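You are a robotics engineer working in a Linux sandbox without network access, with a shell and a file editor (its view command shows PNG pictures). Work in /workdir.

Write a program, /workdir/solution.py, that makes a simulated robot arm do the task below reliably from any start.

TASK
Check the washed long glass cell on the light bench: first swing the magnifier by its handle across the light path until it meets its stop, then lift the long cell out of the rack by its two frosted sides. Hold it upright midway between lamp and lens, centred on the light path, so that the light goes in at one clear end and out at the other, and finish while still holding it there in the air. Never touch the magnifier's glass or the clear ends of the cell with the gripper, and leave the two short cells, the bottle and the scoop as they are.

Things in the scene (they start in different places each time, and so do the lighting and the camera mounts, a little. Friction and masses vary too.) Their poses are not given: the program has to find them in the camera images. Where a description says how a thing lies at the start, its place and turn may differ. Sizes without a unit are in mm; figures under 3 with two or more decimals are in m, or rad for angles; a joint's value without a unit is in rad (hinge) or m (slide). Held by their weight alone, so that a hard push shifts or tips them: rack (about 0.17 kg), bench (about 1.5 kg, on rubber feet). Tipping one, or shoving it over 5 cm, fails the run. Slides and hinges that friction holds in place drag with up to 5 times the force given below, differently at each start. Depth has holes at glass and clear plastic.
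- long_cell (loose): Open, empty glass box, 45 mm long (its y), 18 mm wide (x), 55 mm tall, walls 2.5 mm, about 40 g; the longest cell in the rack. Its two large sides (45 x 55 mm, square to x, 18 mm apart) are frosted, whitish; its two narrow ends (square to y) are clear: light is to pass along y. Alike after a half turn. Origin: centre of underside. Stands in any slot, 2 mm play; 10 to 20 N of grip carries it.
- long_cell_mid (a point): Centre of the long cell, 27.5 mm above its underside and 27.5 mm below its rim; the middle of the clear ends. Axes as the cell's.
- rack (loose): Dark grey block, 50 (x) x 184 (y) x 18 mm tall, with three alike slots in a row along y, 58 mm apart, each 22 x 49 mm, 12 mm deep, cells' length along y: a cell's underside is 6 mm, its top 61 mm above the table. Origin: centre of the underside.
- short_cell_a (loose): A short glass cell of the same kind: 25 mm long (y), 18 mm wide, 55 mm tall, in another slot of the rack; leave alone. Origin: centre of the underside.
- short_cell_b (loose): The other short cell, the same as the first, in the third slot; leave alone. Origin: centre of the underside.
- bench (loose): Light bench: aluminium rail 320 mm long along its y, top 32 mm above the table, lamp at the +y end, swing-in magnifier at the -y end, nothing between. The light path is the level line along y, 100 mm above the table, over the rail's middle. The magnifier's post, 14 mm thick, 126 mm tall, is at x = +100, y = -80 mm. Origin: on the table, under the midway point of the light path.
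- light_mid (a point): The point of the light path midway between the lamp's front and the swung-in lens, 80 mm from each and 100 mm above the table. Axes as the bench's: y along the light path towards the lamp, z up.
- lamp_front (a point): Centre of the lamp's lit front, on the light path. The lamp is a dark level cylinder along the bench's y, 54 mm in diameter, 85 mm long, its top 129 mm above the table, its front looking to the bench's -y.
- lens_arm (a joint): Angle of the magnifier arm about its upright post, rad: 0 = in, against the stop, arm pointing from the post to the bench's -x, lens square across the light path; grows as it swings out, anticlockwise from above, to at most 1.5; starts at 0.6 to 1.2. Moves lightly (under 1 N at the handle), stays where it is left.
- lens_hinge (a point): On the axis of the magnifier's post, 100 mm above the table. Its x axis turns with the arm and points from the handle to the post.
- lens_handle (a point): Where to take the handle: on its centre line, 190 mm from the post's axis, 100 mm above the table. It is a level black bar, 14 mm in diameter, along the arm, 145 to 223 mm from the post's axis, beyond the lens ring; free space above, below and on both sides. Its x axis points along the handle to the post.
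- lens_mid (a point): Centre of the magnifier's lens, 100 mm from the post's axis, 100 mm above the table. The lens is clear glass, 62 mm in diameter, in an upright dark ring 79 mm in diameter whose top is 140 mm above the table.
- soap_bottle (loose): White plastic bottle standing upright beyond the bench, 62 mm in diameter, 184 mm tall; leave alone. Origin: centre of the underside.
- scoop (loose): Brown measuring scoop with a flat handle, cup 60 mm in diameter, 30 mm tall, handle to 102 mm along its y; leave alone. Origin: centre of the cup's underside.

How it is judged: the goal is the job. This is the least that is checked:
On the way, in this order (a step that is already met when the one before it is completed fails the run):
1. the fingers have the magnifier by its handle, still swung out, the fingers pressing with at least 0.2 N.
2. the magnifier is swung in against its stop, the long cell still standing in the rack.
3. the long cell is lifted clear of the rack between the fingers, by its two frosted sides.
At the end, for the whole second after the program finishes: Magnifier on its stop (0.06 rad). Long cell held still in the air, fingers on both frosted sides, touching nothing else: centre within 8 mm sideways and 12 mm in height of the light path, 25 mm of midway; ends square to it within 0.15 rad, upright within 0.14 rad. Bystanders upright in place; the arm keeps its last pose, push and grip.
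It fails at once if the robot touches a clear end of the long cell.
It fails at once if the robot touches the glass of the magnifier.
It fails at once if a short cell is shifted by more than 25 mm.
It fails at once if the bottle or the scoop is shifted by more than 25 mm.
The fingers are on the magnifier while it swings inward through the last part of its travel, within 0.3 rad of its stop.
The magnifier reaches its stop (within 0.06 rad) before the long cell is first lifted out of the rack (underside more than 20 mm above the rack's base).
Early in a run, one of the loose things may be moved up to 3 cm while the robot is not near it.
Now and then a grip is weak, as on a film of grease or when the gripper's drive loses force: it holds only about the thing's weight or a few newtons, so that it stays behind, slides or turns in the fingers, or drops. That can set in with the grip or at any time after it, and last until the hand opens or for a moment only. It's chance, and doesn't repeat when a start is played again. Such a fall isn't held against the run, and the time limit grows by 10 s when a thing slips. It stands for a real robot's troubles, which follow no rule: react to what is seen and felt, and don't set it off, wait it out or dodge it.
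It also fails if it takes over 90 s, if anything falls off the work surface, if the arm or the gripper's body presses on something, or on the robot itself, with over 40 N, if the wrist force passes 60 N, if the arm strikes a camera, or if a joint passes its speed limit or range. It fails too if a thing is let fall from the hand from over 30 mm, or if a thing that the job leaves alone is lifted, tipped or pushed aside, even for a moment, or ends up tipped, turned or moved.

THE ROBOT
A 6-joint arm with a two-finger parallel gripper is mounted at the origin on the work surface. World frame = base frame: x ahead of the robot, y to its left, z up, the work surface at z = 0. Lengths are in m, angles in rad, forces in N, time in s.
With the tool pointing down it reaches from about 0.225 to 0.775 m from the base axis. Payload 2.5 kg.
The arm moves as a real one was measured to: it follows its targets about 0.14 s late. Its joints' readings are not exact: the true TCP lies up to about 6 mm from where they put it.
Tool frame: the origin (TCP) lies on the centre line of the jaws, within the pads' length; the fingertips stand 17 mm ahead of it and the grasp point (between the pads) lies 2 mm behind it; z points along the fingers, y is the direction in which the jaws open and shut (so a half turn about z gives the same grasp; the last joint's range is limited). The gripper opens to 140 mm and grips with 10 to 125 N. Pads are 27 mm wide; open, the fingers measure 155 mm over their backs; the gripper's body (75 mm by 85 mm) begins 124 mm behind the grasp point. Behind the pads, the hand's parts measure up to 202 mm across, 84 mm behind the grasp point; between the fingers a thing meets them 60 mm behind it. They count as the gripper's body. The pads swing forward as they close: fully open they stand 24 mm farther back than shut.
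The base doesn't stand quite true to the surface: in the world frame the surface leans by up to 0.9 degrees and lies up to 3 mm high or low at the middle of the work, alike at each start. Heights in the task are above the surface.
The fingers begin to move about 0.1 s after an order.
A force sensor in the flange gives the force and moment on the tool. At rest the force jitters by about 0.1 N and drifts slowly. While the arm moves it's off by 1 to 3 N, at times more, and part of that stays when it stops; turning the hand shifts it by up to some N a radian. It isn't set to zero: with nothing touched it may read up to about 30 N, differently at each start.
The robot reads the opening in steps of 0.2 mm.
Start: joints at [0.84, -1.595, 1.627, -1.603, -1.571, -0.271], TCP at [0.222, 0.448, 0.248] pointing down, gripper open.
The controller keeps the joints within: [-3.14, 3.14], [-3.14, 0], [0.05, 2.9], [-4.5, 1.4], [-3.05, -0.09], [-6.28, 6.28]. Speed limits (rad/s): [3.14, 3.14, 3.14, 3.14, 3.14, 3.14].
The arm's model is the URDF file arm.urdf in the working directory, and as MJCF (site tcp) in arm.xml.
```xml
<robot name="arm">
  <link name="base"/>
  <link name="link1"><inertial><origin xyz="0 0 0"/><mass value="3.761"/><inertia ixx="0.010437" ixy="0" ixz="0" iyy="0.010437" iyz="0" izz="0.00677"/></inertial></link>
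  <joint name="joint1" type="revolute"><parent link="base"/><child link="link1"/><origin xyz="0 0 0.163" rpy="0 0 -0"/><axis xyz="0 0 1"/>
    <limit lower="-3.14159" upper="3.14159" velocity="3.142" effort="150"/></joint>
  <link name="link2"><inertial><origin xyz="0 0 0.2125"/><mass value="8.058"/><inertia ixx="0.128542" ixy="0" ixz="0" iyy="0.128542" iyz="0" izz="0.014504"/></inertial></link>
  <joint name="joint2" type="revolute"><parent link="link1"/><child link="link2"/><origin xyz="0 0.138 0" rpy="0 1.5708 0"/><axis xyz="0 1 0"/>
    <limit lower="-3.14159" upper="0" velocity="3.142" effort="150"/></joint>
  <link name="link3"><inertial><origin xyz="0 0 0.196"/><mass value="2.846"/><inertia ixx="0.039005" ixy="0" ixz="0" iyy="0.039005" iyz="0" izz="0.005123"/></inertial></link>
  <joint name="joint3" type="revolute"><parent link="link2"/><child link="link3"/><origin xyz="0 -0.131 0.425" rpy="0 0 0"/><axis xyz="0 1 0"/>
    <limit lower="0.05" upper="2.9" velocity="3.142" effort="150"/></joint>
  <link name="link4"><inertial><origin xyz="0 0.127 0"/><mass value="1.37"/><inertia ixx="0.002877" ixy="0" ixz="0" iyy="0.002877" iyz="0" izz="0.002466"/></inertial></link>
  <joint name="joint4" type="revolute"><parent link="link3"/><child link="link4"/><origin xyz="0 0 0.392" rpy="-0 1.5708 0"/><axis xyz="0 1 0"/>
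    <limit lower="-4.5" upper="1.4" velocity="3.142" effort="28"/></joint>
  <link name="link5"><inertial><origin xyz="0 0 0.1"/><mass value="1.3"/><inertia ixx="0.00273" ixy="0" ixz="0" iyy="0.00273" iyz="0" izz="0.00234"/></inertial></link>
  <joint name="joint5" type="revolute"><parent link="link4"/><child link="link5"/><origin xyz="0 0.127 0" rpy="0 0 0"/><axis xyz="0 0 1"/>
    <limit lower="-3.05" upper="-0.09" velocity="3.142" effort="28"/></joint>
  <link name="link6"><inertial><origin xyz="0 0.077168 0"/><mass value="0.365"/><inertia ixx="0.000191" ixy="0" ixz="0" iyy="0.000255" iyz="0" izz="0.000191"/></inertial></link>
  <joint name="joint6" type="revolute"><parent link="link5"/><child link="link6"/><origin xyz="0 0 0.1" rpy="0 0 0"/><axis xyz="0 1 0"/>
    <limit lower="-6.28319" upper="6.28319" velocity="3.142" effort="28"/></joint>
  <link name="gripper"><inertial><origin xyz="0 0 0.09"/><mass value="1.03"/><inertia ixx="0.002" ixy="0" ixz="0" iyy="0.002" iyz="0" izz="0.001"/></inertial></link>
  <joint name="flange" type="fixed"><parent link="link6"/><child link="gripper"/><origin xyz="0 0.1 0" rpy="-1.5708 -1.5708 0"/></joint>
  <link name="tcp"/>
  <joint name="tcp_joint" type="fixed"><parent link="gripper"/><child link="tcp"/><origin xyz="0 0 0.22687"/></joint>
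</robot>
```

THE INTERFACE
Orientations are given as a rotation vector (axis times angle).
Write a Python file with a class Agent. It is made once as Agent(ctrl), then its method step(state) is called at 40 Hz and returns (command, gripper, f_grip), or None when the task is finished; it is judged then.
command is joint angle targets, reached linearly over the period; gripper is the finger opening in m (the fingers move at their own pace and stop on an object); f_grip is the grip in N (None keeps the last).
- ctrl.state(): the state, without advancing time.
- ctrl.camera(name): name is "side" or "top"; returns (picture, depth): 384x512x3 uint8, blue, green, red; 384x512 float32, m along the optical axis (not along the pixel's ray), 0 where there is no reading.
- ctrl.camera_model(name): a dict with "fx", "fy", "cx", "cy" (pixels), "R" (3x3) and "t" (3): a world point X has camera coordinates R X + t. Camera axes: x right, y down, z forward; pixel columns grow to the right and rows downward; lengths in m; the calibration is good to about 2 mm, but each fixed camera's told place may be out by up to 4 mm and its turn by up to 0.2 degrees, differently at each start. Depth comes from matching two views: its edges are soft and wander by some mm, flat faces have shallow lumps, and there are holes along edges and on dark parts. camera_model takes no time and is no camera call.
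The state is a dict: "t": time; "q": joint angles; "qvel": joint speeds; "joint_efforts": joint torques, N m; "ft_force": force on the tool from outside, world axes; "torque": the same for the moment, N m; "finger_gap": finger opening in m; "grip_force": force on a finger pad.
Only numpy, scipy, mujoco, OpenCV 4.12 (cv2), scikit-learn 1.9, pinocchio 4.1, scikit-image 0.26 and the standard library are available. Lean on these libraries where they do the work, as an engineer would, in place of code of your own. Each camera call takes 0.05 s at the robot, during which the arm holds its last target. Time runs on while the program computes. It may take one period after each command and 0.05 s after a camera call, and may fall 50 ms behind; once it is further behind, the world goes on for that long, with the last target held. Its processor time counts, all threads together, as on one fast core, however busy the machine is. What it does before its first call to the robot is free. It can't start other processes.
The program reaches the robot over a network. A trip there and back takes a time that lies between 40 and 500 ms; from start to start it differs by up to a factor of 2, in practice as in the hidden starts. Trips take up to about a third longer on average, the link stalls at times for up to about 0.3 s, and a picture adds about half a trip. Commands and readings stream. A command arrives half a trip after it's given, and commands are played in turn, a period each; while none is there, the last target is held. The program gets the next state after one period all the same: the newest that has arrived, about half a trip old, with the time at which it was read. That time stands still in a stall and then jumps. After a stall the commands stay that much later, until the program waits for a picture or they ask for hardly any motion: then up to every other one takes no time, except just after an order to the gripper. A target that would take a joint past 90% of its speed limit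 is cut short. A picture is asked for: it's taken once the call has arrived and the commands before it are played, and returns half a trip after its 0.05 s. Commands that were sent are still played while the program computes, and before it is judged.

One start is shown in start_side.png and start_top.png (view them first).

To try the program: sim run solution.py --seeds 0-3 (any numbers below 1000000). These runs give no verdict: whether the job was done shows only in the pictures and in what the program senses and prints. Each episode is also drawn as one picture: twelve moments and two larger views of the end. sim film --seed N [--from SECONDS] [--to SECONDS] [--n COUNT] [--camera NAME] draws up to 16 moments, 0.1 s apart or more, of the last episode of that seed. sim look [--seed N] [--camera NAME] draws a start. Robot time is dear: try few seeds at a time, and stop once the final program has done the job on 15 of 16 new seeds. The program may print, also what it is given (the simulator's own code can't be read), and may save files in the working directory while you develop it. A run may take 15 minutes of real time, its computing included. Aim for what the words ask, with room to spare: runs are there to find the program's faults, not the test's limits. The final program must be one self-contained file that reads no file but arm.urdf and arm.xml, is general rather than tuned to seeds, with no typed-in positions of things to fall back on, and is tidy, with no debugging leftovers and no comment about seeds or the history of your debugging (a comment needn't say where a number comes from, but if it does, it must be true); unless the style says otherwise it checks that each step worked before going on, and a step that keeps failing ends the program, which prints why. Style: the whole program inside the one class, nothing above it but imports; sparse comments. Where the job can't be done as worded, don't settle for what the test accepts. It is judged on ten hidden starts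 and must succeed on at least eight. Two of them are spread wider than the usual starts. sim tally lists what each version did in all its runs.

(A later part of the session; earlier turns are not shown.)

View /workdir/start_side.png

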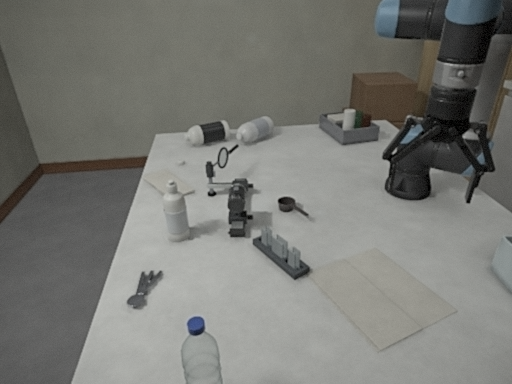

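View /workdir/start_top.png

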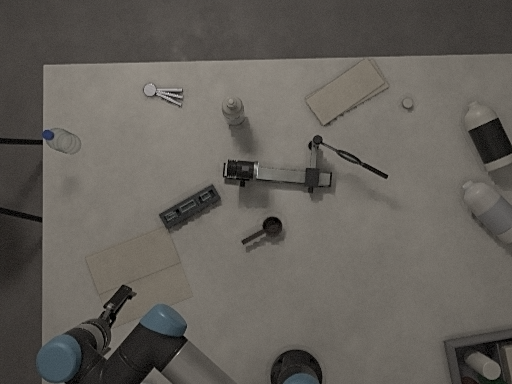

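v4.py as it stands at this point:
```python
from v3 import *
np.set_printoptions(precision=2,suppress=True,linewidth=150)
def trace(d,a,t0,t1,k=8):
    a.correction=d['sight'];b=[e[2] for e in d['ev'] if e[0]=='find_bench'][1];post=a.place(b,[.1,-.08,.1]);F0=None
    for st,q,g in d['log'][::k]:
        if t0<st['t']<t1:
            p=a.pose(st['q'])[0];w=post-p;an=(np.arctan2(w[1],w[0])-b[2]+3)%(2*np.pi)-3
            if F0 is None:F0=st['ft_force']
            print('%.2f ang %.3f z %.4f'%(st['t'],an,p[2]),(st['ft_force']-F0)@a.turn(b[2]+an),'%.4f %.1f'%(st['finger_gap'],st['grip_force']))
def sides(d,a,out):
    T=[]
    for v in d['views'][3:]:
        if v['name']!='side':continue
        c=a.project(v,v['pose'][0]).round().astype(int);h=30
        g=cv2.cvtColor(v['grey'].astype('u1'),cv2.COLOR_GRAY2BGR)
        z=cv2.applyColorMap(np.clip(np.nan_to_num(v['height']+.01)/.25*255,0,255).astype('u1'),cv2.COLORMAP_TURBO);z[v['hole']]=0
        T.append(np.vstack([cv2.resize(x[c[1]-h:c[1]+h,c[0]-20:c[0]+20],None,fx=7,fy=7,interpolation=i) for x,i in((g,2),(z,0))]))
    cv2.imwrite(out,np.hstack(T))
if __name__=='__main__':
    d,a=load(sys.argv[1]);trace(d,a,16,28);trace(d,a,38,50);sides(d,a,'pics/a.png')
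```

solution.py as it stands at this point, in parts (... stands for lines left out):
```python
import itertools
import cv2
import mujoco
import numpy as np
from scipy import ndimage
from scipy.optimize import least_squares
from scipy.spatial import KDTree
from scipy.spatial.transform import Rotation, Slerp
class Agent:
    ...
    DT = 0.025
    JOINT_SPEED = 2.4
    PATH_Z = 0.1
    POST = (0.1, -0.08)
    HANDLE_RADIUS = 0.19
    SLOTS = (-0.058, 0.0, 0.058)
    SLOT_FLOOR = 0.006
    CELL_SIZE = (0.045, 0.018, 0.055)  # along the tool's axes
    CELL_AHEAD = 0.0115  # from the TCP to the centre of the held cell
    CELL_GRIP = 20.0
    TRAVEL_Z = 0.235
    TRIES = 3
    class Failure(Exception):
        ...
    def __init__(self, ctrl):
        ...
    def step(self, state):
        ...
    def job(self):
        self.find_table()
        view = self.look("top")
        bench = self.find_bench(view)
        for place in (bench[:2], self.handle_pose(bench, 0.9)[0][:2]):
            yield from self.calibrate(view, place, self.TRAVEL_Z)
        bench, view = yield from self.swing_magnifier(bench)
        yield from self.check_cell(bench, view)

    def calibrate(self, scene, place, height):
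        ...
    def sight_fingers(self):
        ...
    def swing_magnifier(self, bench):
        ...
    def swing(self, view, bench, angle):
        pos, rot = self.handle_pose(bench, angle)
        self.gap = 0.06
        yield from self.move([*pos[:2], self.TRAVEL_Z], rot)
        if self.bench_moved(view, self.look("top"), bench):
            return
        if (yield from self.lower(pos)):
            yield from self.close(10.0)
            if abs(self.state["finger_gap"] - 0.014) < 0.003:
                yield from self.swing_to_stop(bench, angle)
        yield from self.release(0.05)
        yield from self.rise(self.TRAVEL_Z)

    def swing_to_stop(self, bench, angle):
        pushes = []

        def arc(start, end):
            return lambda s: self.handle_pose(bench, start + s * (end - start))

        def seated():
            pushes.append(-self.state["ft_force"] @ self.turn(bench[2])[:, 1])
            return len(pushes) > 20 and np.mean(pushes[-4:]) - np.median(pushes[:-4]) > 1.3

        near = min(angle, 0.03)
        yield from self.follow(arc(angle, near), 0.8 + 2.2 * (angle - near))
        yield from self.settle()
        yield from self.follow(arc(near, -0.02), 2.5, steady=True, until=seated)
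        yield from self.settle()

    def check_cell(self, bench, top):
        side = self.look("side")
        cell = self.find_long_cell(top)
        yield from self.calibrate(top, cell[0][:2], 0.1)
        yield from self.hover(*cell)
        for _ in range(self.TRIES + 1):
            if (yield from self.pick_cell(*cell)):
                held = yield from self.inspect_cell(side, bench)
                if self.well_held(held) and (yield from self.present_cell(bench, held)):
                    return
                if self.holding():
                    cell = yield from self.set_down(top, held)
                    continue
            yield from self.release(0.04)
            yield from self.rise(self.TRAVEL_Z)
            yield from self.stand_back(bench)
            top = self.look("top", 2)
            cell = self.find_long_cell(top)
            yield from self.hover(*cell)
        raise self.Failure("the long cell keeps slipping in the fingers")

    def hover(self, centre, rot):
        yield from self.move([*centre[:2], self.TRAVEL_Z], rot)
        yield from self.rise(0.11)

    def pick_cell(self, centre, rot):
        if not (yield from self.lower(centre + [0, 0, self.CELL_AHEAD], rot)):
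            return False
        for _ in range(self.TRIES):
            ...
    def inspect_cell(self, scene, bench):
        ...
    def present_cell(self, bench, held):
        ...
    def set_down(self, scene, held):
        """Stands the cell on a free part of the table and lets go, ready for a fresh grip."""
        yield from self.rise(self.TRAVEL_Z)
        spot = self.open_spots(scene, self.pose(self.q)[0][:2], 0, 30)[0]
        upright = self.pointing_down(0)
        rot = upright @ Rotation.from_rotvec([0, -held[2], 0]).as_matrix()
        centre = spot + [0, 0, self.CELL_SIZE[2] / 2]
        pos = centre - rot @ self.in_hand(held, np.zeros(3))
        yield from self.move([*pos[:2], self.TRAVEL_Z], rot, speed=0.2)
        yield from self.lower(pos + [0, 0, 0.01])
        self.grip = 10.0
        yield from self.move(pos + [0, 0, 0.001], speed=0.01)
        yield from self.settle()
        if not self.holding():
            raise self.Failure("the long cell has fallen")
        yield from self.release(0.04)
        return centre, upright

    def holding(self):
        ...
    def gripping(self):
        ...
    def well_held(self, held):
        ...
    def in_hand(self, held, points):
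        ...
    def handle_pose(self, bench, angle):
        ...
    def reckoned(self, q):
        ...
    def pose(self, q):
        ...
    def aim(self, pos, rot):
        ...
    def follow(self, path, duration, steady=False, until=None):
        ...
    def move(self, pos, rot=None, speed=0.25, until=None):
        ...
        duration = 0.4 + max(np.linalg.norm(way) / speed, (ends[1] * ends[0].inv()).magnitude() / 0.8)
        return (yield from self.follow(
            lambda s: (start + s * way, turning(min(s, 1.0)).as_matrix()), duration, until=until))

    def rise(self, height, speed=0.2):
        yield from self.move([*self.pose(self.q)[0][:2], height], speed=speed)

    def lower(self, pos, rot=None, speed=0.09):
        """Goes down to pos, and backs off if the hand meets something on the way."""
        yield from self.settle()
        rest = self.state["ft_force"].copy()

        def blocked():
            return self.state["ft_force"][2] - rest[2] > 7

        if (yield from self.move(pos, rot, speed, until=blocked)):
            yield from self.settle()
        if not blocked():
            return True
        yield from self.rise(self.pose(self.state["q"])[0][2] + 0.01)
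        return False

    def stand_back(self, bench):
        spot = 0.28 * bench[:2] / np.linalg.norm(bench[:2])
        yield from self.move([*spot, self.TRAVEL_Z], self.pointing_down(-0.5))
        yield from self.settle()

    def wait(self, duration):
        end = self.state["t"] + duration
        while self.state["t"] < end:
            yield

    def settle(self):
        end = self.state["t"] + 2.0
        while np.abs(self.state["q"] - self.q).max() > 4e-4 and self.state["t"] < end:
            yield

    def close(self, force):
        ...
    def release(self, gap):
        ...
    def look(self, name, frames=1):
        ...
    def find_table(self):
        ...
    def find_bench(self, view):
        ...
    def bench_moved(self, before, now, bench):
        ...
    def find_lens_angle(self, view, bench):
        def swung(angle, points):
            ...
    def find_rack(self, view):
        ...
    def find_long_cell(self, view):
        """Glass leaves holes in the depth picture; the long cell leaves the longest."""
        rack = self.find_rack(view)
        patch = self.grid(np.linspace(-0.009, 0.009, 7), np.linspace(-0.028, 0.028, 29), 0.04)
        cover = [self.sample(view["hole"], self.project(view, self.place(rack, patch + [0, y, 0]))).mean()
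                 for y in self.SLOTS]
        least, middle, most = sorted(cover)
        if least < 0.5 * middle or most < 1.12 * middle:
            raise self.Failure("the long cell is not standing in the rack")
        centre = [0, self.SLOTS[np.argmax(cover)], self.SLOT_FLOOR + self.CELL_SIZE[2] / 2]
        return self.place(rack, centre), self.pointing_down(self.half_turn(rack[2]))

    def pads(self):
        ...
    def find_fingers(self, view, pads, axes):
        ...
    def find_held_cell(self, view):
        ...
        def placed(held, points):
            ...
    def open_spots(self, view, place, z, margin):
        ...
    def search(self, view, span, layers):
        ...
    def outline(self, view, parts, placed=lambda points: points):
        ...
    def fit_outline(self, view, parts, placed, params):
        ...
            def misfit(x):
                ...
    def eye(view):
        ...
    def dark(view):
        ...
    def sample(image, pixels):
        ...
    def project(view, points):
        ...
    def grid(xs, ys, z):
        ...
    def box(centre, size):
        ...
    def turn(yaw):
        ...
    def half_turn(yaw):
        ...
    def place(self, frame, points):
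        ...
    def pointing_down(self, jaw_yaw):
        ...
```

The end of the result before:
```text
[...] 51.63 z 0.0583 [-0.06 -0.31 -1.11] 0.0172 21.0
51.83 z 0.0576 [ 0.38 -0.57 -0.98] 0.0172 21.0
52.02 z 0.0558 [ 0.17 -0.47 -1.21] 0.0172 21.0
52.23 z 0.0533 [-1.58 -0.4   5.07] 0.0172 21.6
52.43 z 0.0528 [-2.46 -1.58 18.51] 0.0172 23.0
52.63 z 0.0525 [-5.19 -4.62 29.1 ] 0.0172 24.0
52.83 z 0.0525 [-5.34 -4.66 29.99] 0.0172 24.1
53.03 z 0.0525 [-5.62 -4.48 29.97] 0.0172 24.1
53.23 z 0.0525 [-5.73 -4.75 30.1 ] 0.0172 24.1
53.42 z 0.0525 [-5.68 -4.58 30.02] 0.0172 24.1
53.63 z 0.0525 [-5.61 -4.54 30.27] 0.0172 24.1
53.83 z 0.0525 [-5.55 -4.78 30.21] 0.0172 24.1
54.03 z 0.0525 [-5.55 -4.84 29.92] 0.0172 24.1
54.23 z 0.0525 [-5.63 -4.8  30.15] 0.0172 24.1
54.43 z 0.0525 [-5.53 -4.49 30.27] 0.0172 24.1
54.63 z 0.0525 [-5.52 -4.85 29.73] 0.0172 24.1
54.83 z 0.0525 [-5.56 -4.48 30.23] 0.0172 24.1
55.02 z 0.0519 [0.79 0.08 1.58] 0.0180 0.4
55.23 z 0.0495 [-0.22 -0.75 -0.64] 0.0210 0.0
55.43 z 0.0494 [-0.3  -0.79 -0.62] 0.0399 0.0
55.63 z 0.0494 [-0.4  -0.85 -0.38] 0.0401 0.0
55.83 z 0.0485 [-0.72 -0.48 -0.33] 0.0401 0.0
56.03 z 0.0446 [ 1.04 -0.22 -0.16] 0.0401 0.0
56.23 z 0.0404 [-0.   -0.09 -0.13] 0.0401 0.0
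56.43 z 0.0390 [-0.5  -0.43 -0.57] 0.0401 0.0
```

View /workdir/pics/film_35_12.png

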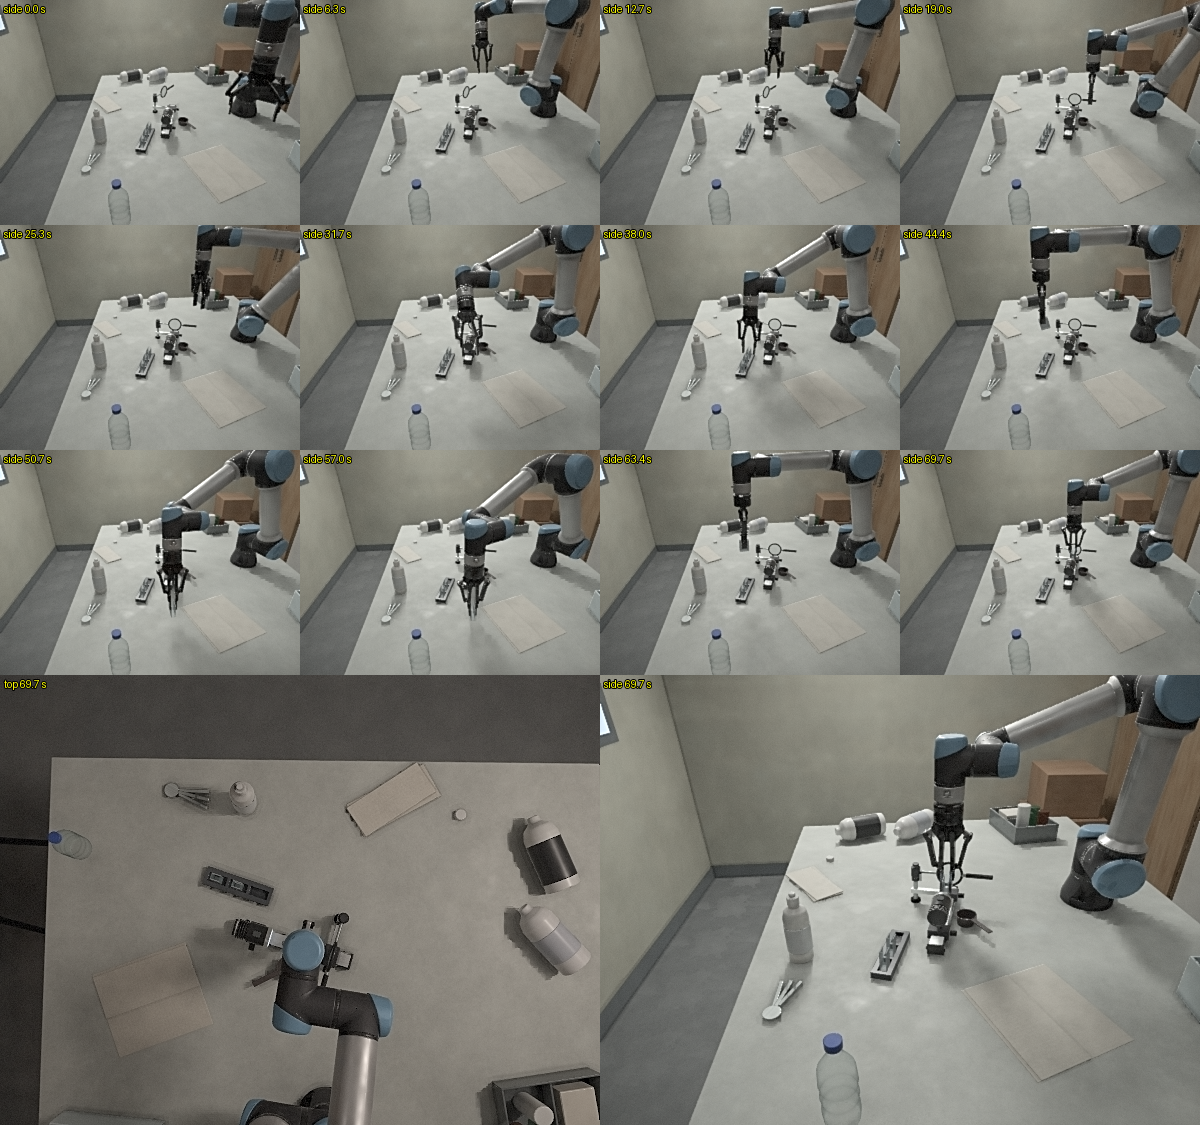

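```bash
cd /workdir; python - <<'E'
s=open('solution.py').read()
def between(a,b,new):
    global s
    i=s.index(a);j=s.index(b,i);s=s[:i]+new+s[j:]
def rep(a,b):
    global s
    assert a in s,a
    s=s.replace(a,b)
rep('''        for place in (bench[:2], self''','''        try:
            rack = self.find_rack(view)
        except self.Failure:
            yield from self.stand_back(bench)
            view = self.look("top")
            rack = self.find_rack(view)
        yield from self.calibrate(view, rack[:2], 0.1)
        for place in (bench[:2], self''')
rep('''        yield from self.calibrate(top, cell[0][:2], 0.1)
''','')
rep("arc(near, -0.02), 2.5,","arc(near, -0.045), 3.5,")
rep('''                if self.well_held(held) and (yield from self.present_cell(bench, held)):
                    return
''','''                if self.well_held(held):
                    if (yield from self.present_cell(bench, held)):
                        return
                    yield from self.rise(self.TRAVEL_Z)
                    held = yield from self.inspect_cell(side, bench)
''')
rep('''    def hover(self, centre, rot):
''','''    def hover(self, centre, rot):
        self.gap = 0.04
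''')
rep('''        yield from self.rise(self.TRAVEL_Z)
        spot = self.open''','''        spot = self.open''')
rep('''        yield from self.lower(pos + [0, 0, 0.01])
        self.grip = 10.0
        yield from self.move(pos + [0, 0, 0.001], speed=0.01)
        yield from self.settle()
''','''        if (yield from self.lower(pos + [0, 0, 0.011])):
            yield from self.lower(pos + [0, 0, 0.002], speed=0.004, limit=2.5)
''')
between("    def lower(","    def stand_back",'''    def lower(self, pos, rot=None, speed=0.09, limit=7.0):
        """Goes down to pos; if the hand meets something, eases off there and returns False."""
        yield from self.settle()
        rest = self.state["ft_force"][2]

        def blocked():
            return self.state["ft_force"][2] - rest > limit

        if (yield from self.move(pos, rot, speed, until=blocked)):
            yield from self.settle()
        if not blocked():
            return True
        yield from self.rise(self.pose(self.state["q"])[0][2] + 0.001)
        return False

''')
open('solution.py','w').write(s)
E
rm -f data/r*.pkl; cat solution.py wrap.py > dev.py
(cat solution.py wrap.py f1.py; echo "DZ,TILT=.014,.25") > d1.py
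(sim run d1.py --seeds 12; sim run dev.py --seeds 11,14,15,18) | grep -v -e printed -e 'lower True' -e drawn; python ev.py
```

```text
seed 12: ran (70.63 s, 2.53 s of it while the program computed)
  peaks (forces smoothed over 0.04 s; joint_speed as a share of its limit): {'wrist_N': 8.01, 'joint_speed': 0.54}
    tag 71808
    0.0 find_bench [0.4582 0.064  6.0032]
    0.0 find_rack [0.6019 0.2414 2.8226]
    3.7 find_fingers [0.0004 0.0012 0.    ]
    5.8 find_fingers [-0.0005 -0.001   0.    ]
    9.1 find_fingers [-0.0004  0.0005  0.    ]
    11.4 find_fingers [-0.0003  0.0018  0.    ]
    13.4 find_bench [0.4453 0.0728 6.001 ]
    13.4 find_lens_angle 1.185316736561449
    16.0 bench_moved False
    28.2 swing_to_stop None
    32.7 find_bench [0.4435 0.0761 5.9794]
    32.7 find_lens_angle 0.019627444483530054
    32.7 find_rack [0.602  0.2415 2.8208]
    32.7 find_long_cell [0.5837 0.1865 0.0335]
    43.3 pick_cell True
    46.0 find_fingers [ 0.001  -0.0006  0.0009]
    46.0 find_held_cell [-0.0091  0.0089 -0.2611]
    46.0 inspect_cell [-0.0091  0.0089 -0.2611]
    55.0 lower False
    55.9 set_down (array([0.31  , 0.31  , 0.0275]), array([[ 0.,  1.,  0.],
           [ 1.,  0.,  0.],
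           [ 0.,  0., -1.]]))
    60.0 pick_cell True
    63.0 find_fingers [ 0.0009 -0.0005  0.0007]
    63.0 find_held_cell [-0.      0.      0.0091]
    63.0 inspect_cell [-0.      0.      0.0091]
    68.6 present_cell True
    end 68.5583 0.017384 21.469743847846985
1 run
seed 11: ran (55.83 s, 2.33 s of it while the program computed)
  peaks (forces smoothed over 0.04 s; joint_speed as a share of its limit): {'wrist_N': 4.97, 'joint_speed': 0.53}
    tag 98026
    0.0 find_bench [ 0.5145 -0.1332  5.9534]
    0.0 find_rack [0.4029 0.4608 2.9258]
    3.9 find_fingers [-0.006  -0.0015  0.    ]
    6.1 find_fingers [-0.0013 -0.0014  0.    ]
    10.2 find_fingers [0.0009 0.0007 0.    ]
    12.8 find_fingers [0.0002 0.0009 0.    ]
    15.5 find_bench [ 0.506  -0.1076  5.9571]
    15.5 find_lens_angle 0.9351377007641897
    18.4 bench_moved False
    29.6 swing_to_stop None
    34.3 find_bench [ 0.5046 -0.1028  5.9279]
    34.3 find_lens_angle 0.00680957735366557
    34.3 find_rack [0.4049 0.4619 2.9238]
    34.3 find_long_cell [0.4175 0.5186 0.0335]
    45.1 pick_cell True
    47.9 find_fingers [ 0.0074 -0.0009  0.0003]
    47.9 find_held_cell [-0.0023  0.     -0.0203]
    47.9 inspect_cell [-0.0023  0.     -0.0203]
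    53.6 present_cell True
    end 53.65 0.017384 21.706790328025818
seed 14: ran (53.34 s, 2.42 s of it while the program computed)
  peaks (forces smoothed over 0.04 s; joint_speed as a share of its limit): {'wrist_N': 5.6, 'joint_speed': 0.53}
    tag 62420
    0.0 find_bench [0.4922 0.0182 0.0326]
    0.0 find_rack [0.6122 0.3096 0.1873]
    3.8 find_fingers [-0.0043  0.0019  0.    ]
    5.9 find_fingers [-0.001  -0.0002  0.    ]
    9.2 find_fingers [0.0013 0.0012 0.    ]
    11.6 find_fingers [-0.0007 -0.0004  0.    ]
    13.9 find_bench [0.5135 0.0129 0.0353]
    13.9 find_lens_angle 1.1458733764650508
    17.0 bench_moved False
    27.7 swing_to_stop None
    31.9 find_bench [0.5117 0.014  0.0256]
    31.9 find_lens_angle 0.009071761184637993
    31.9 find_rack [0.6119 0.3097 0.1894]
    31.9 find_long_cell [0.6228 0.2527 0.0335]
    41.7 pick_cell True
    45.0 find_fingers [ 0.0038  0.0002 -0.0009]
    45.0 find_held_cell [-0.0019  0.      0.0082]
    45.0 inspect_cell [-0.0019  0.      0.0082]
    51.2 present_cell True
    end 51.1833 0.017384 21.761829257011414
seed 15: ran (52.55 s, 2.34 s of it while the program computed)
  peaks (forces smoothed over 0.04 s; joint_speed as a share of its limit): {'wrist_N': 5.34, 'joint_speed': 0.67}
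    tag 89314
    0.0 find_bench [ 0.4932 -0.1236  5.9636]
    0.0 find_rack [0.4734 0.2435 2.782 ]
    3.5 find_fingers [-0.0029  0.0017  0.    ]
    5.5 find_fingers [-0.0012  0.      0.    ]
    9.1 find_fingers [0.0016 0.0008 0.    ]
    11.4 find_fingers [-0.0006  0.0009  0.    ]
    13.5 find_bench [ 0.5131 -0.1077  5.9597]
    13.5 find_lens_angle 1.152374570200123
    16.4 bench_moved False
    29.0 swing_to_stop None
    33.5 find_bench [ 0.5123 -0.1016  5.9301]
    33.5 find_lens_angle 0.007217254130251943
    33.5 find_rack [0.4732 0.2437 2.7817]
    33.5 find_long_cell [0.4528 0.1894 0.0335]
    42.5 pick_cell True
    45.1 find_fingers [-0.002   0.0012 -0.0019]
    45.1 find_held_cell [-0.001  0.    -0.003]
    45.1 inspect_cell [-0.001  0.    -0.003]
    50.6 present_cell True
    end 50.6167 0.017384 22.319203913211823
seed 18: ran (51.87 s, 2.3 s of it while the program computed)
  peaks (forces smoothed over 0.04 s; joint_speed as a share of its limit): {'wrist_N': 5.67, 'joint_speed': 0.57}
    tag 82714
    0.0 find_bench [ 0.4608 -0.1035  5.9758]
    0.0 find_rack [0.4999 0.377  0.3843]
    3.7 find_fingers [-0.0007  0.0005  0.    ]
    5.7 find_fingers [-0.001   0.0006  0.    ]
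    9.3 find_fingers [0.0009 0.0022 0.    ]
    11.6 find_fingers [-0.0006  0.0007  0.    ]
    14.0 find_bench [ 0.4642 -0.0736  5.9744]
    14.0 find_lens_angle 0.9792490898311202
    16.5 bench_moved False
    27.0 swing_to_stop None
    31.4 find_bench [ 0.4639 -0.0721  5.9613]
    31.4 find_lens_angle 0.007148564765762953
    31.4 find_rack [0.4998 0.377  0.3849]
    31.4 find_long_cell [0.5216 0.3232 0.0335]
    40.8 pick_cell True
    44.4 find_fingers [-0.0011  0.0022 -0.0038]
    44.4 find_held_cell [ 0.0004  0.     -0.0052]
    44.4 inspect_cell [ 0.0004  0.     -0.0052]
    49.9 present_cell True
    end 49.9167 0.017384 21.659160554409027
4 run
71808 lateral mm (depth,grey) [-3.] [-1.5] inspect-vs-ring (x,up) [-2.4 -3. ] rack moved [ -1.1  -0.  -17.7] minforce 21.5
62420 lateral mm (depth,grey) [-1.4] [-1.4] inspect-vs-ring (x,up) [-1.3 -2.7] rack moved [-0.9  0.9  4.2] minforce 21.7
89314 lateral mm (depth,grey) [-2.4] [-1.4] inspect-vs-ring (x,up) [-1.6 -1.3] rack moved [-0.2 -0.1 -2.1] minforce 22.3
82714 lateral mm (depth,grey) [-2.3] [-0.7] inspect-vs-ring (x,up) [-1.3 -5.5] rack moved [ 1.1  0.2 -4.3] minforce 21.6
98026 lateral mm (depth,grey) [-4.1] [-1.5] inspect-vs-ring (x,up) [-2.7  0.7] rack moved [0.3 0.1 1.4] minforce 21.7
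```

```bash
cd /workdir; python - <<'E'
from v4 import *
import glob
d,a=load(71808);a.correction=d['sight']
b=[e[2] for e in d['ev'] if e[0]=='find_bench'][1];post=a.place(b,[.1,-.08,.1]);F0=None
for st,q,g in d['log'][::8]:
    if 18<st['t']<29.6:
        p=a.pose(st['q'])[0];w=post-p;an=(np.arctan2(w[1],w[0])-b[2]+3)%(2*np.pi)-3
        if st['t']>22: print('%.2f %.3f'%(st['t'],an),st['ft_force']@a.turn(b[2]),st['finger_gap'])
R=[]
for t in (71808,98026,82714,62420):
    d,a=load(t);T=[v for v in d['views'] if v['name']=='top'];r=[e[2] for e in d['ev'] if e[0]=='find_rack'][1];c=[]
    for v in ([v for v in T if v['state']['t']>30][0],T[-1]):
        a.draws=[];a.fit_outline(v,[a.box((0,0,.009),(.05,.184,.018))],a.place,r);c.append(draw(v['grey'],a.draws,7,(36,24)))
    v=[v for v in T if v['state']['t']>30][0];bb=[e[2] for e in d['ev'] if e[0]=='find_bench'][-1];a.draws=[];a.fit_outline(v,[a.box((-.086,-.08,.1),(.074,.014,0)),a.box((0,-.08,.046),(.054,.04,.008))],lambda x,p:a.place(bb,p),[0.])
    c.append(cv2.resize(draw(v['grey'],a.draws,7,(36,50)),None,fx=511/511,fy=1)[:686+21])
    R.append(np.vstack(c))
cv2.imwrite('pics/a.png',np.hstack(R))
E
```

View /workdir/pics/a.png

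```text
22.17 0.158 [ 1.52 12.68 -7.09] 0.013144
22.37 0.095 [ 1.52 12.45 -7.31] 0.013144
22.57 0.056 [ 2.64 11.9  -7.39] 0.013144
22.76 0.037 [ 1.85 12.16 -7.42] 0.013144
22.97 0.031 [ 1.88 11.97 -7.26] 0.013144
23.17 0.031 [ 1.57 12.03 -7.3 ] 0.013144
23.37 0.031 [ 1.96 12.22 -7.27] 0.013144
23.57 0.031 [ 2.06 12.08 -7.11] 0.013144
23.77 0.031 [ 1.87 12.03 -7.2 ] 0.013144
23.97 0.031 [ 1.68 12.13 -7.35] 0.013144
24.17 0.031 [ 1.99 12.17 -7.65] 0.013144
24.37 0.031 [ 2.34 12.01 -7.55] 0.013144
24.57 0.031 [ 2.19 11.92 -7.69] 0.013144
24.76 0.031 [ 2.12 12.21 -7.72] 0.013144
24.97 0.031 [ 1.87 12.64 -7.37] 0.013144
25.17 0.028 [ 1.97 12.68 -7.77] 0.013144
25.37 0.024 [ 1.9  12.06 -7.81] 0.013144
25.57 0.019 [ 2.17 12.59 -7.48] 0.013144
25.77 0.015 [ 1.64 12.24 -7.76] 0.013144
25.97 0.011 [ 1.47 12.57 -6.97] 0.013144
26.17 0.007 [ 1.5  10.83 -6.2 ] 0.013144
26.36 0.004 [-0.45  9.39 -5.  ] 0.013144
26.57 0.001 [-1.23  9.28 -5.22] 0.013144
26.77 0.000 [-0.81  9.39 -4.51] 0.013144
26.97 0.000 [-0.95  9.47 -4.8 ] 0.013144
27.17 0.000 [-0.98  9.31 -4.59] 0.013144
27.37 0.000 [-1.09  9.44 -4.94] 0.013144
27.57 0.000 [-1.01  9.56 -4.82] 0.013144
27.77 0.000 [-1.3   9.51 -4.8 ] 0.013144
27.97 0.000 [-1.12  9.31 -4.7 ] 0.013144
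28.16 0.000 [-1.05  9.64 -4.54] 0.013144
28.37 0.000 [-1.06  9.65 -4.5 ] 0.013144
28.57 0.000 [-1.12  9.5  -4.75] 0.013144
28.77 -0.001 [-0.56 12.36 -4.13] 0.01484
28.97 -0.002 [ 0.68 14.42 -2.81] 0.017596
29.16 -0.002 [ 0.57 14.46 -2.65] 0.04982
29.37 -0.002 [ 0.6  14.53 -2.7 ] 0.050032
29.57 -0.002 [-0.33 14.89 -4.3 ] 0.050032
```

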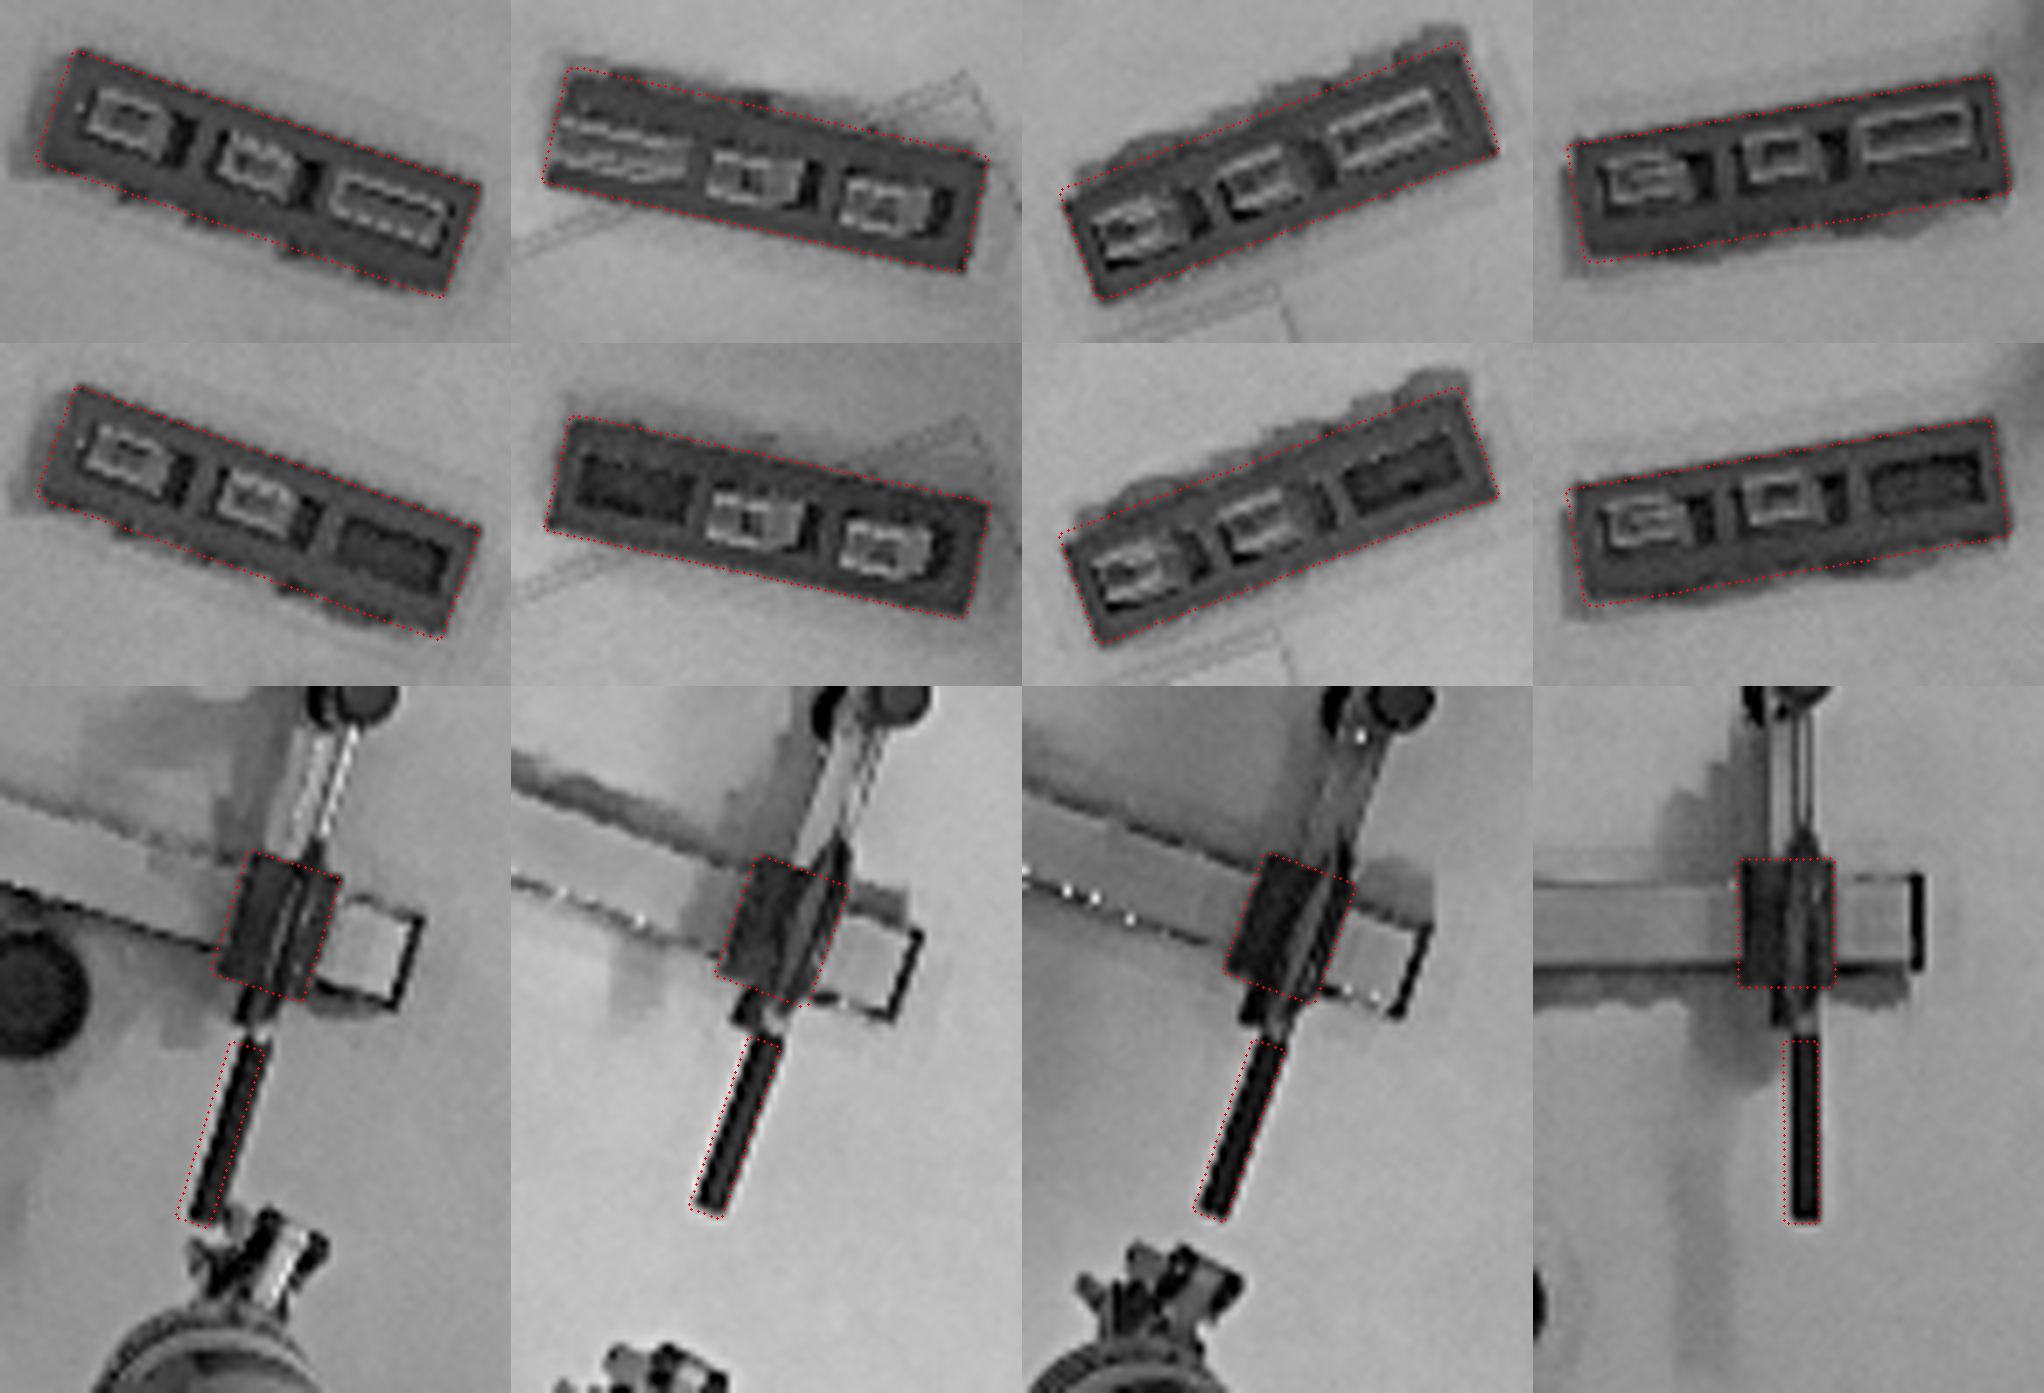

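```bash
cd /workdir; python - <<'E'
s=open('solution.py').read()
def rep(a,b):
    global s
    assert a in s,a
    s=s.replace(a,b)
rep('''        spot = 0.28 * bench[:2] / np.linalg.norm(bench[:2])
        yield from self.move([*spot, self.TRAVEL_Z], self.pointing_down(-0.5))
''','''        bearing = np.arctan2(bench[1], bench[0]) + 0.3
        spot = self.turn(bearing) @ [0.28, 0, self.TRAVEL_Z]
        yield from self.move(spot, self.pointing_down(bearing - np.pi / 2))
''')
rep("def settle(self):","def settle(self, tolerance=4e-4):")
rep(".max() > 4e-4 and",".max() > tolerance and")
rep('''        yield from self.settle()
        yield from self.follow(arc(near, -0.045), 3.5, steady=True, until=seated)
        yield from self.settle()
''','''        yield from self.settle(0.002)
        yield from self.follow(arc(near, -0.045), 3.5, steady=True, until=seated)
        yield from self.wait(0.3)
''')
open('solution.py','w').write(s)
E
sed -n 1,345p solution.py
```

```text
import itertools

import cv2
import mujoco
import numpy as np
from scipy import ndimage
from scipy.optimize import least_squares
from scipy.spatial import KDTree
from scipy.spatial.transform import Rotation, Slerp


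class Agent:
    """Swings the magnifier in, then holds the long cell in the light path.

    Places are in the table frame: z above the surface, x and y as the top camera sees them.
    """

    DT = 0.025
    JOINT_SPEED = 2.4
    PATH_Z = 0.1
    POST = (0.1, -0.08)
    HANDLE_RADIUS = 0.19
    SLOTS = (-0.058, 0.0, 0.058)
    SLOT_FLOOR = 0.006
    CELL_SIZE = (0.045, 0.018, 0.055)  # along the tool's axes
    CELL_AHEAD = 0.0115  # from the TCP to the centre of the held cell
    CELL_GRIP = 20.0
    TRAVEL_Z = 0.235
    TRIES = 3

    class Failure(Exception):
        pass

    def __init__(self, ctrl):
        self.ctrl = ctrl
        self.model = mujoco.MjModel.from_xml_path("arm.xml")
        self.data = mujoco.MjData(self.model)
        self.table_rot, self.table_pos = np.eye(3), np.zeros(3)
        self.sightings = []
        self.correction = np.zeros((4, 3))
        self.state = self.q = None
        self.gap, self.grip = 0.04, 10.0
        self.plan = self.job()

    def step(self, state):
        self.state = state
        if self.q is None:
            self.q = np.array(state["q"])
        try:
            next(self.plan)
        except StopIteration:
            return None
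        except self.Failure as why:
            print("Stopped:", why)
            return None
        return self.q, self.gap, self.grip

    # The job

    def job(self):
        self.find_table()
        view = self.look("top")
        bench = self.find_bench(view)
        try:
            rack = self.find_rack(view)
        except self.Failure:
            yield from self.stand_back(bench)
            view = self.look("top")
            rack = self.find_rack(view)
        yield from self.calibrate(view, rack[:2], 0.1)
        for place in (bench[:2], self.handle_pose(bench, 0.9)[0][:2]):
            yield from self.calibrate(view, place, self.TRAVEL_Z)
        bench, view = yield from self.swing_magnifier(bench)
        yield from self.check_cell(bench, view)

    def calibrate(self, scene, place, height):
        """Shows the fingers to the top camera, down to `height`, to learn how it and the arm disagree."""
        spots = self.open_spots(scene, place, height, 24)
        for _ in range(self.TRIES):
            spot = spots[0]
            ray = self.eye(scene) - spot
            above = spot + ray * (self.TRAVEL_Z - height) / ray[2]
            tilt = Rotation.from_rotvec([0.6 - np.arctan2(ray[1], ray[2]), 0, 0]).as_matrix()
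            yield from self.move(above, tilt @ self.pointing_down(0))
            yield from self.settle()
            seen = self.sight_fingers()
            if seen and height < self.TRAVEL_Z:
                seen = (yield from self.lower(spot, speed=0.15)) and self.sight_fingers()
                yield from self.move(above)
            if seen:
                return
            spots = spots[np.linalg.norm(spots - spot, axis=1) > 0.05]
        raise self.Failure("the top camera cannot make out the fingers")

    def sight_fingers(self):
        """Refits the correction, a linear field, to one more sighting of the fingers."""
        shift = self.find_fingers(self.look("top"), self.pads(), np.eye(3)[:2])
        if shift is None:
            return False
        pos = self.reckoned(self.q)[0]
        self.sightings.append((np.append(pos, 1), self.pose(self.q)[0] + shift - pos))
        terms, shifts = map(np.array, zip(*self.sightings))
        damping = np.diag([0.08, 0.08, 0.025, 0]) ** 2
        self.correction = np.linalg.solve(terms.T @ terms + damping, terms.T @ shifts)
        return True

    def swing_magnifier(self, bench):
        for attempt in range(self.TRIES + 1):
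            yield from self.stand_back(bench)
            view = self.look("top", 2)
            bench = self.find_bench(view)
            angle = self.find_lens_angle(view, bench)
            if angle < 0.03:
                return bench, view
            if attempt < self.TRIES:
                yield from self.swing(view, bench, angle)
        raise self.Failure("the magnifier does not reach its stop")

    def swing(self, view, bench, angle):
        pos, rot = self.handle_pose(bench, angle)
        self.gap = 0.06
        yield from self.move([*pos[:2], self.TRAVEL_Z], rot)
        if self.bench_moved(view, self.look("top"), bench):
            return
        if (yield from self.lower(pos)):
            yield from self.close(10.0)
            if abs(self.state["finger_gap"] - 0.014) < 0.003:
                yield from self.swing_to_stop(bench, angle)
        yield from self.release(0.05)
        yield from self.rise(self.TRAVEL_Z)

    def swing_to_stop(self, bench, angle):
        pushes = []

        def arc(start, end):
            return lambda s: self.handle_pose(bench, start + s * (end - start))

        def seated():
            pushes.append(-self.state["ft_force"] @ self.turn(bench[2])[:, 1])
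            return len(pushes) > 20 and np.mean(pushes[-4:]) - np.median(pushes[:-4]) > 1.3

        near = min(angle, 0.03)
        yield from self.follow(arc(angle, near), 0.8 + 2.2 * (angle - near))
        yield from self.settle(0.002)
        yield from self.follow(arc(near, -0.045), 3.5, steady=True, until=seated)
        yield from self.wait(0.3)

    def check_cell(self, bench, top):
        side = self.look("side")
        cell = self.find_long_cell(top)
        yield from self.hover(*cell)
        for _ in range(self.TRIES + 1):
            if (yield from self.pick_cell(*cell)):
                held = yield from self.inspect_cell(side, bench)
                if self.well_held(held):
                    if (yield from self.present_cell(bench, held)):
                        return
                    yield from self.rise(self.TRAVEL_Z)
                    held = yield from self.inspect_cell(side, bench)
                if self.holding():
                    cell = yield from self.set_down(top, held)
                    continue
            yield from self.release(0.04)
            yield from self.rise(self.TRAVEL_Z)
            yield from self.stand_back(bench)
            top = self.look("top", 2)
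            cell = self.find_long_cell(top)
            yield from self.hover(*cell)
        raise self.Failure("the long cell keeps slipping in the fingers")

    def hover(self, centre, rot):
        self.gap = 0.04
        yield from self.move([*centre[:2], self.TRAVEL_Z], rot)
        yield from self.rise(0.11)

    def pick_cell(self, centre, rot):
        if not (yield from self.lower(centre + [0, 0, self.CELL_AHEAD], rot)):
            return False
        for _ in range(self.TRIES):
            yield from self.close(self.CELL_GRIP)
            if not self.holding():
                return False
            if self.gripping():
                yield from self.rise(self.TRAVEL_Z, speed=0.11)
                return self.holding()
            yield from self.release(0.03)
        raise self.Failure("the gripper does not build up its force")

    def inspect_cell(self, scene, bench):
        """Turns a frosted side to the side camera and measures how the cell sits in the fingers."""
        spots = self.open_spots(scene, bench[:2], self.TRAVEL_Z, 20)
        for _ in range(self.TRIES):
            spot = spots[0]
            sight = spot - self.eye(scene)
            yield from self.move(spot, self.pointing_down(np.arctan2(sight[1], sight[0])), speed=0.2)
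            yield from self.settle()
            held = self.find_held_cell(self.look("side"))
            if held is not None or not self.holding():
                return held
            spots = spots[np.linalg.norm(spots - spot, axis=1) > 0.05]
        raise self.Failure("the side camera cannot make out the held cell")

    def present_cell(self, bench, held):
        rot = self.pointing_down(self.half_turn(bench[2]))
        pos = np.array([*bench[:2], self.PATH_Z]) - rot @ self.in_hand(held, np.zeros(3))
        yield from self.move([*pos[:2], self.TRAVEL_Z], rot, speed=0.2)
        if not self.gripping():
            return False
        if not (yield from self.lower(pos)):
            raise self.Failure("something is in the way between lamp and lens")
        yield from self.wait(0.3)
        return self.gripping()

    def set_down(self, scene, held):
        """Stands the cell on a free part of the table and lets go, ready for a fresh grip."""
        spot = self.open_spots(scene, self.pose(self.q)[0][:2], 0, 30)[0]
        upright = self.pointing_down(0)
        rot = upright @ Rotation.from_rotvec([0, -held[2], 0]).as_matrix()
        centre = spot + [0, 0, self.CELL_SIZE[2] / 2]
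        pos = centre - rot @ self.in_hand(held, np.zeros(3))
        yield from self.move([*pos[:2], self.TRAVEL_Z], rot, speed=0.2)
        if (yield from self.lower(pos + [0, 0, 0.011])):
            yield from self.lower(pos + [0, 0, 0.002], speed=0.004, limit=2.5)
        if not self.holding():
            raise self.Failure("the long cell has fallen")
        yield from self.release(0.04)
        return centre, upright

    def holding(self):
        return abs(self.state["finger_gap"] - self.CELL_SIZE[1]) < 0.003

    def gripping(self):
        return self.holding() and self.state["grip_force"] > 0.5 * self.CELL_GRIP

    def well_held(self, held):
        return self.gripping() and np.all(np.abs(held) < [0.008, 0.007, 0.08])

    def in_hand(self, held, points):
        """Points of the cell in the tool frame, for its (slide along, slide down, turn) in the fingers."""
        return Rotation.from_rotvec([0, held[2], 0]).apply(points) + [held[0], 0, held[1] + self.CELL_AHEAD]

    def handle_pose(self, bench, angle):
        post = self.place(bench, [*self.POST, self.PATH_Z])
        heading = bench[2] + angle
        pos = post - self.HANDLE_RADIUS * self.turn(heading)[:, 0]
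        return pos, self.pointing_down(self.half_turn(bench[2]) + angle - np.pi / 2)

    # Motion

    def reckoned(self, q):
        self.data.qpos[:] = q
        mujoco.mj_kinematics(self.model, self.data)
        site = self.data.site("tcp")
        return self.table_rot.T @ (site.xpos - self.table_pos), self.table_rot.T @ site.xmat.reshape(3, 3)

    def pose(self, q):
        pos, rot = self.reckoned(q)
        return pos + np.append(pos, 1) @ self.correction, rot

    def aim(self, pos, rot):
        q, jacobian = self.q.copy(), np.zeros((6, 6))
        for _ in range(3):
            now_pos, now_rot = self.pose(q)
            mujoco.mj_comPos(self.model, self.data)
            mujoco.mj_jacSite(self.model, self.data, jacobian[:3], jacobian[3:], 0)
            error = np.r_[pos - now_pos, Rotation.from_matrix(rot @ now_rot.T).as_rotvec()]
            q += np.linalg.lstsq(jacobian, error, rcond=1e-3)[0]
        low, high = self.model.jnt_range.T
        stride = np.abs(q - self.q).max()
        if stride > 0.3 or np.any((q < low) | (q > high)):
            raise self.Failure("a place is out of the arm's reach")
        for self.q in np.linspace(self.q, q, 2 + int(stride / (self.JOINT_SPEED * self.DT)))[1:]:
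            yield

    def follow(self, path, duration, steady=False, until=None):
        """Runs along path(0..1); returns False if `until` broke it off."""
        steps = int(np.ceil(duration / self.DT))
        for s in np.arange(1, steps + 1) / steps:
            if until and until():
                return False
            yield from self.aim(*path(s if steady else s ** 3 * (10 - 15 * s + 6 * s * s)))
        return True

    def move(self, pos, rot=None, speed=0.25, until=None):
        start, start_rot = self.pose(self.q)
        ends = Rotation.from_matrix([start_rot, start_rot if rot is None else rot])
        turning, way = Slerp([0, 1], ends), np.asarray(pos) - start
        duration = 0.4 + max(np.linalg.norm(way) / speed, (ends[1] * ends[0].inv()).magnitude() / 0.8)
        return (yield from self.follow(
            lambda s: (start + s * way, turning(min(s, 1.0)).as_matrix()), duration, until=until))

    def rise(self, height, speed=0.2):
        yield from self.move([*self.pose(self.q)[0][:2], height], speed=speed)

    def lower(self, pos, rot=None, speed=0.09, limit=7.0):
        """Goes down to pos; if the hand meets something, eases off there and returns False."""
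        yield from self.settle()
        rest = self.state["ft_force"][2]

        def blocked():
            return self.state["ft_force"][2] - rest > limit

        if (yield from self.move(pos, rot, speed, until=blocked)):
            yield from self.settle()
        if not blocked():
            return True
        yield from self.rise(self.pose(self.state["q"])[0][2] + 0.001)
        return False

    def stand_back(self, bench):
        bearing = np.arctan2(bench[1], bench[0]) + 0.3
        spot = self.turn(bearing) @ [0.28, 0, self.TRAVEL_Z]
        yield from self.move(spot, self.pointing_down(bearing - np.pi / 2))
        yield from self.settle()

    def wait(self, duration):
        end = self.state["t"] + duration
        while self.state["t"] < end:
            yield

    def settle(self, tolerance=4e-4):
        end = self.state["t"] + 2.0
        while np.abs(self.state["q"] - self.q).max() > tolerance and self.state["t"] < end:
            yield

    def close(self, force):
        self.gap, self.grip = 0.0, force
        end = self.state["t"] + 3.0
        while (self.state["grip_force"] < 0.5 * force and self.state["finger_gap"] > 0.002
               and self.state["t"] < end):
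            yield
        yield from self.wait(0.3)

    def release(self, gap):
        width = self.state["finger_gap"]
        for self.gap in np.linspace(max(width - 0.002, 0), width + 0.005, 20):
            yield
        self.gap = gap
        end = self.state["t"] + 3.0
        while self.state["finger_gap"] < gap - 0.003:
            if self.state["t"] > end:
                raise self.Failure("the fingers do not open")
            yield

    # Perception
```

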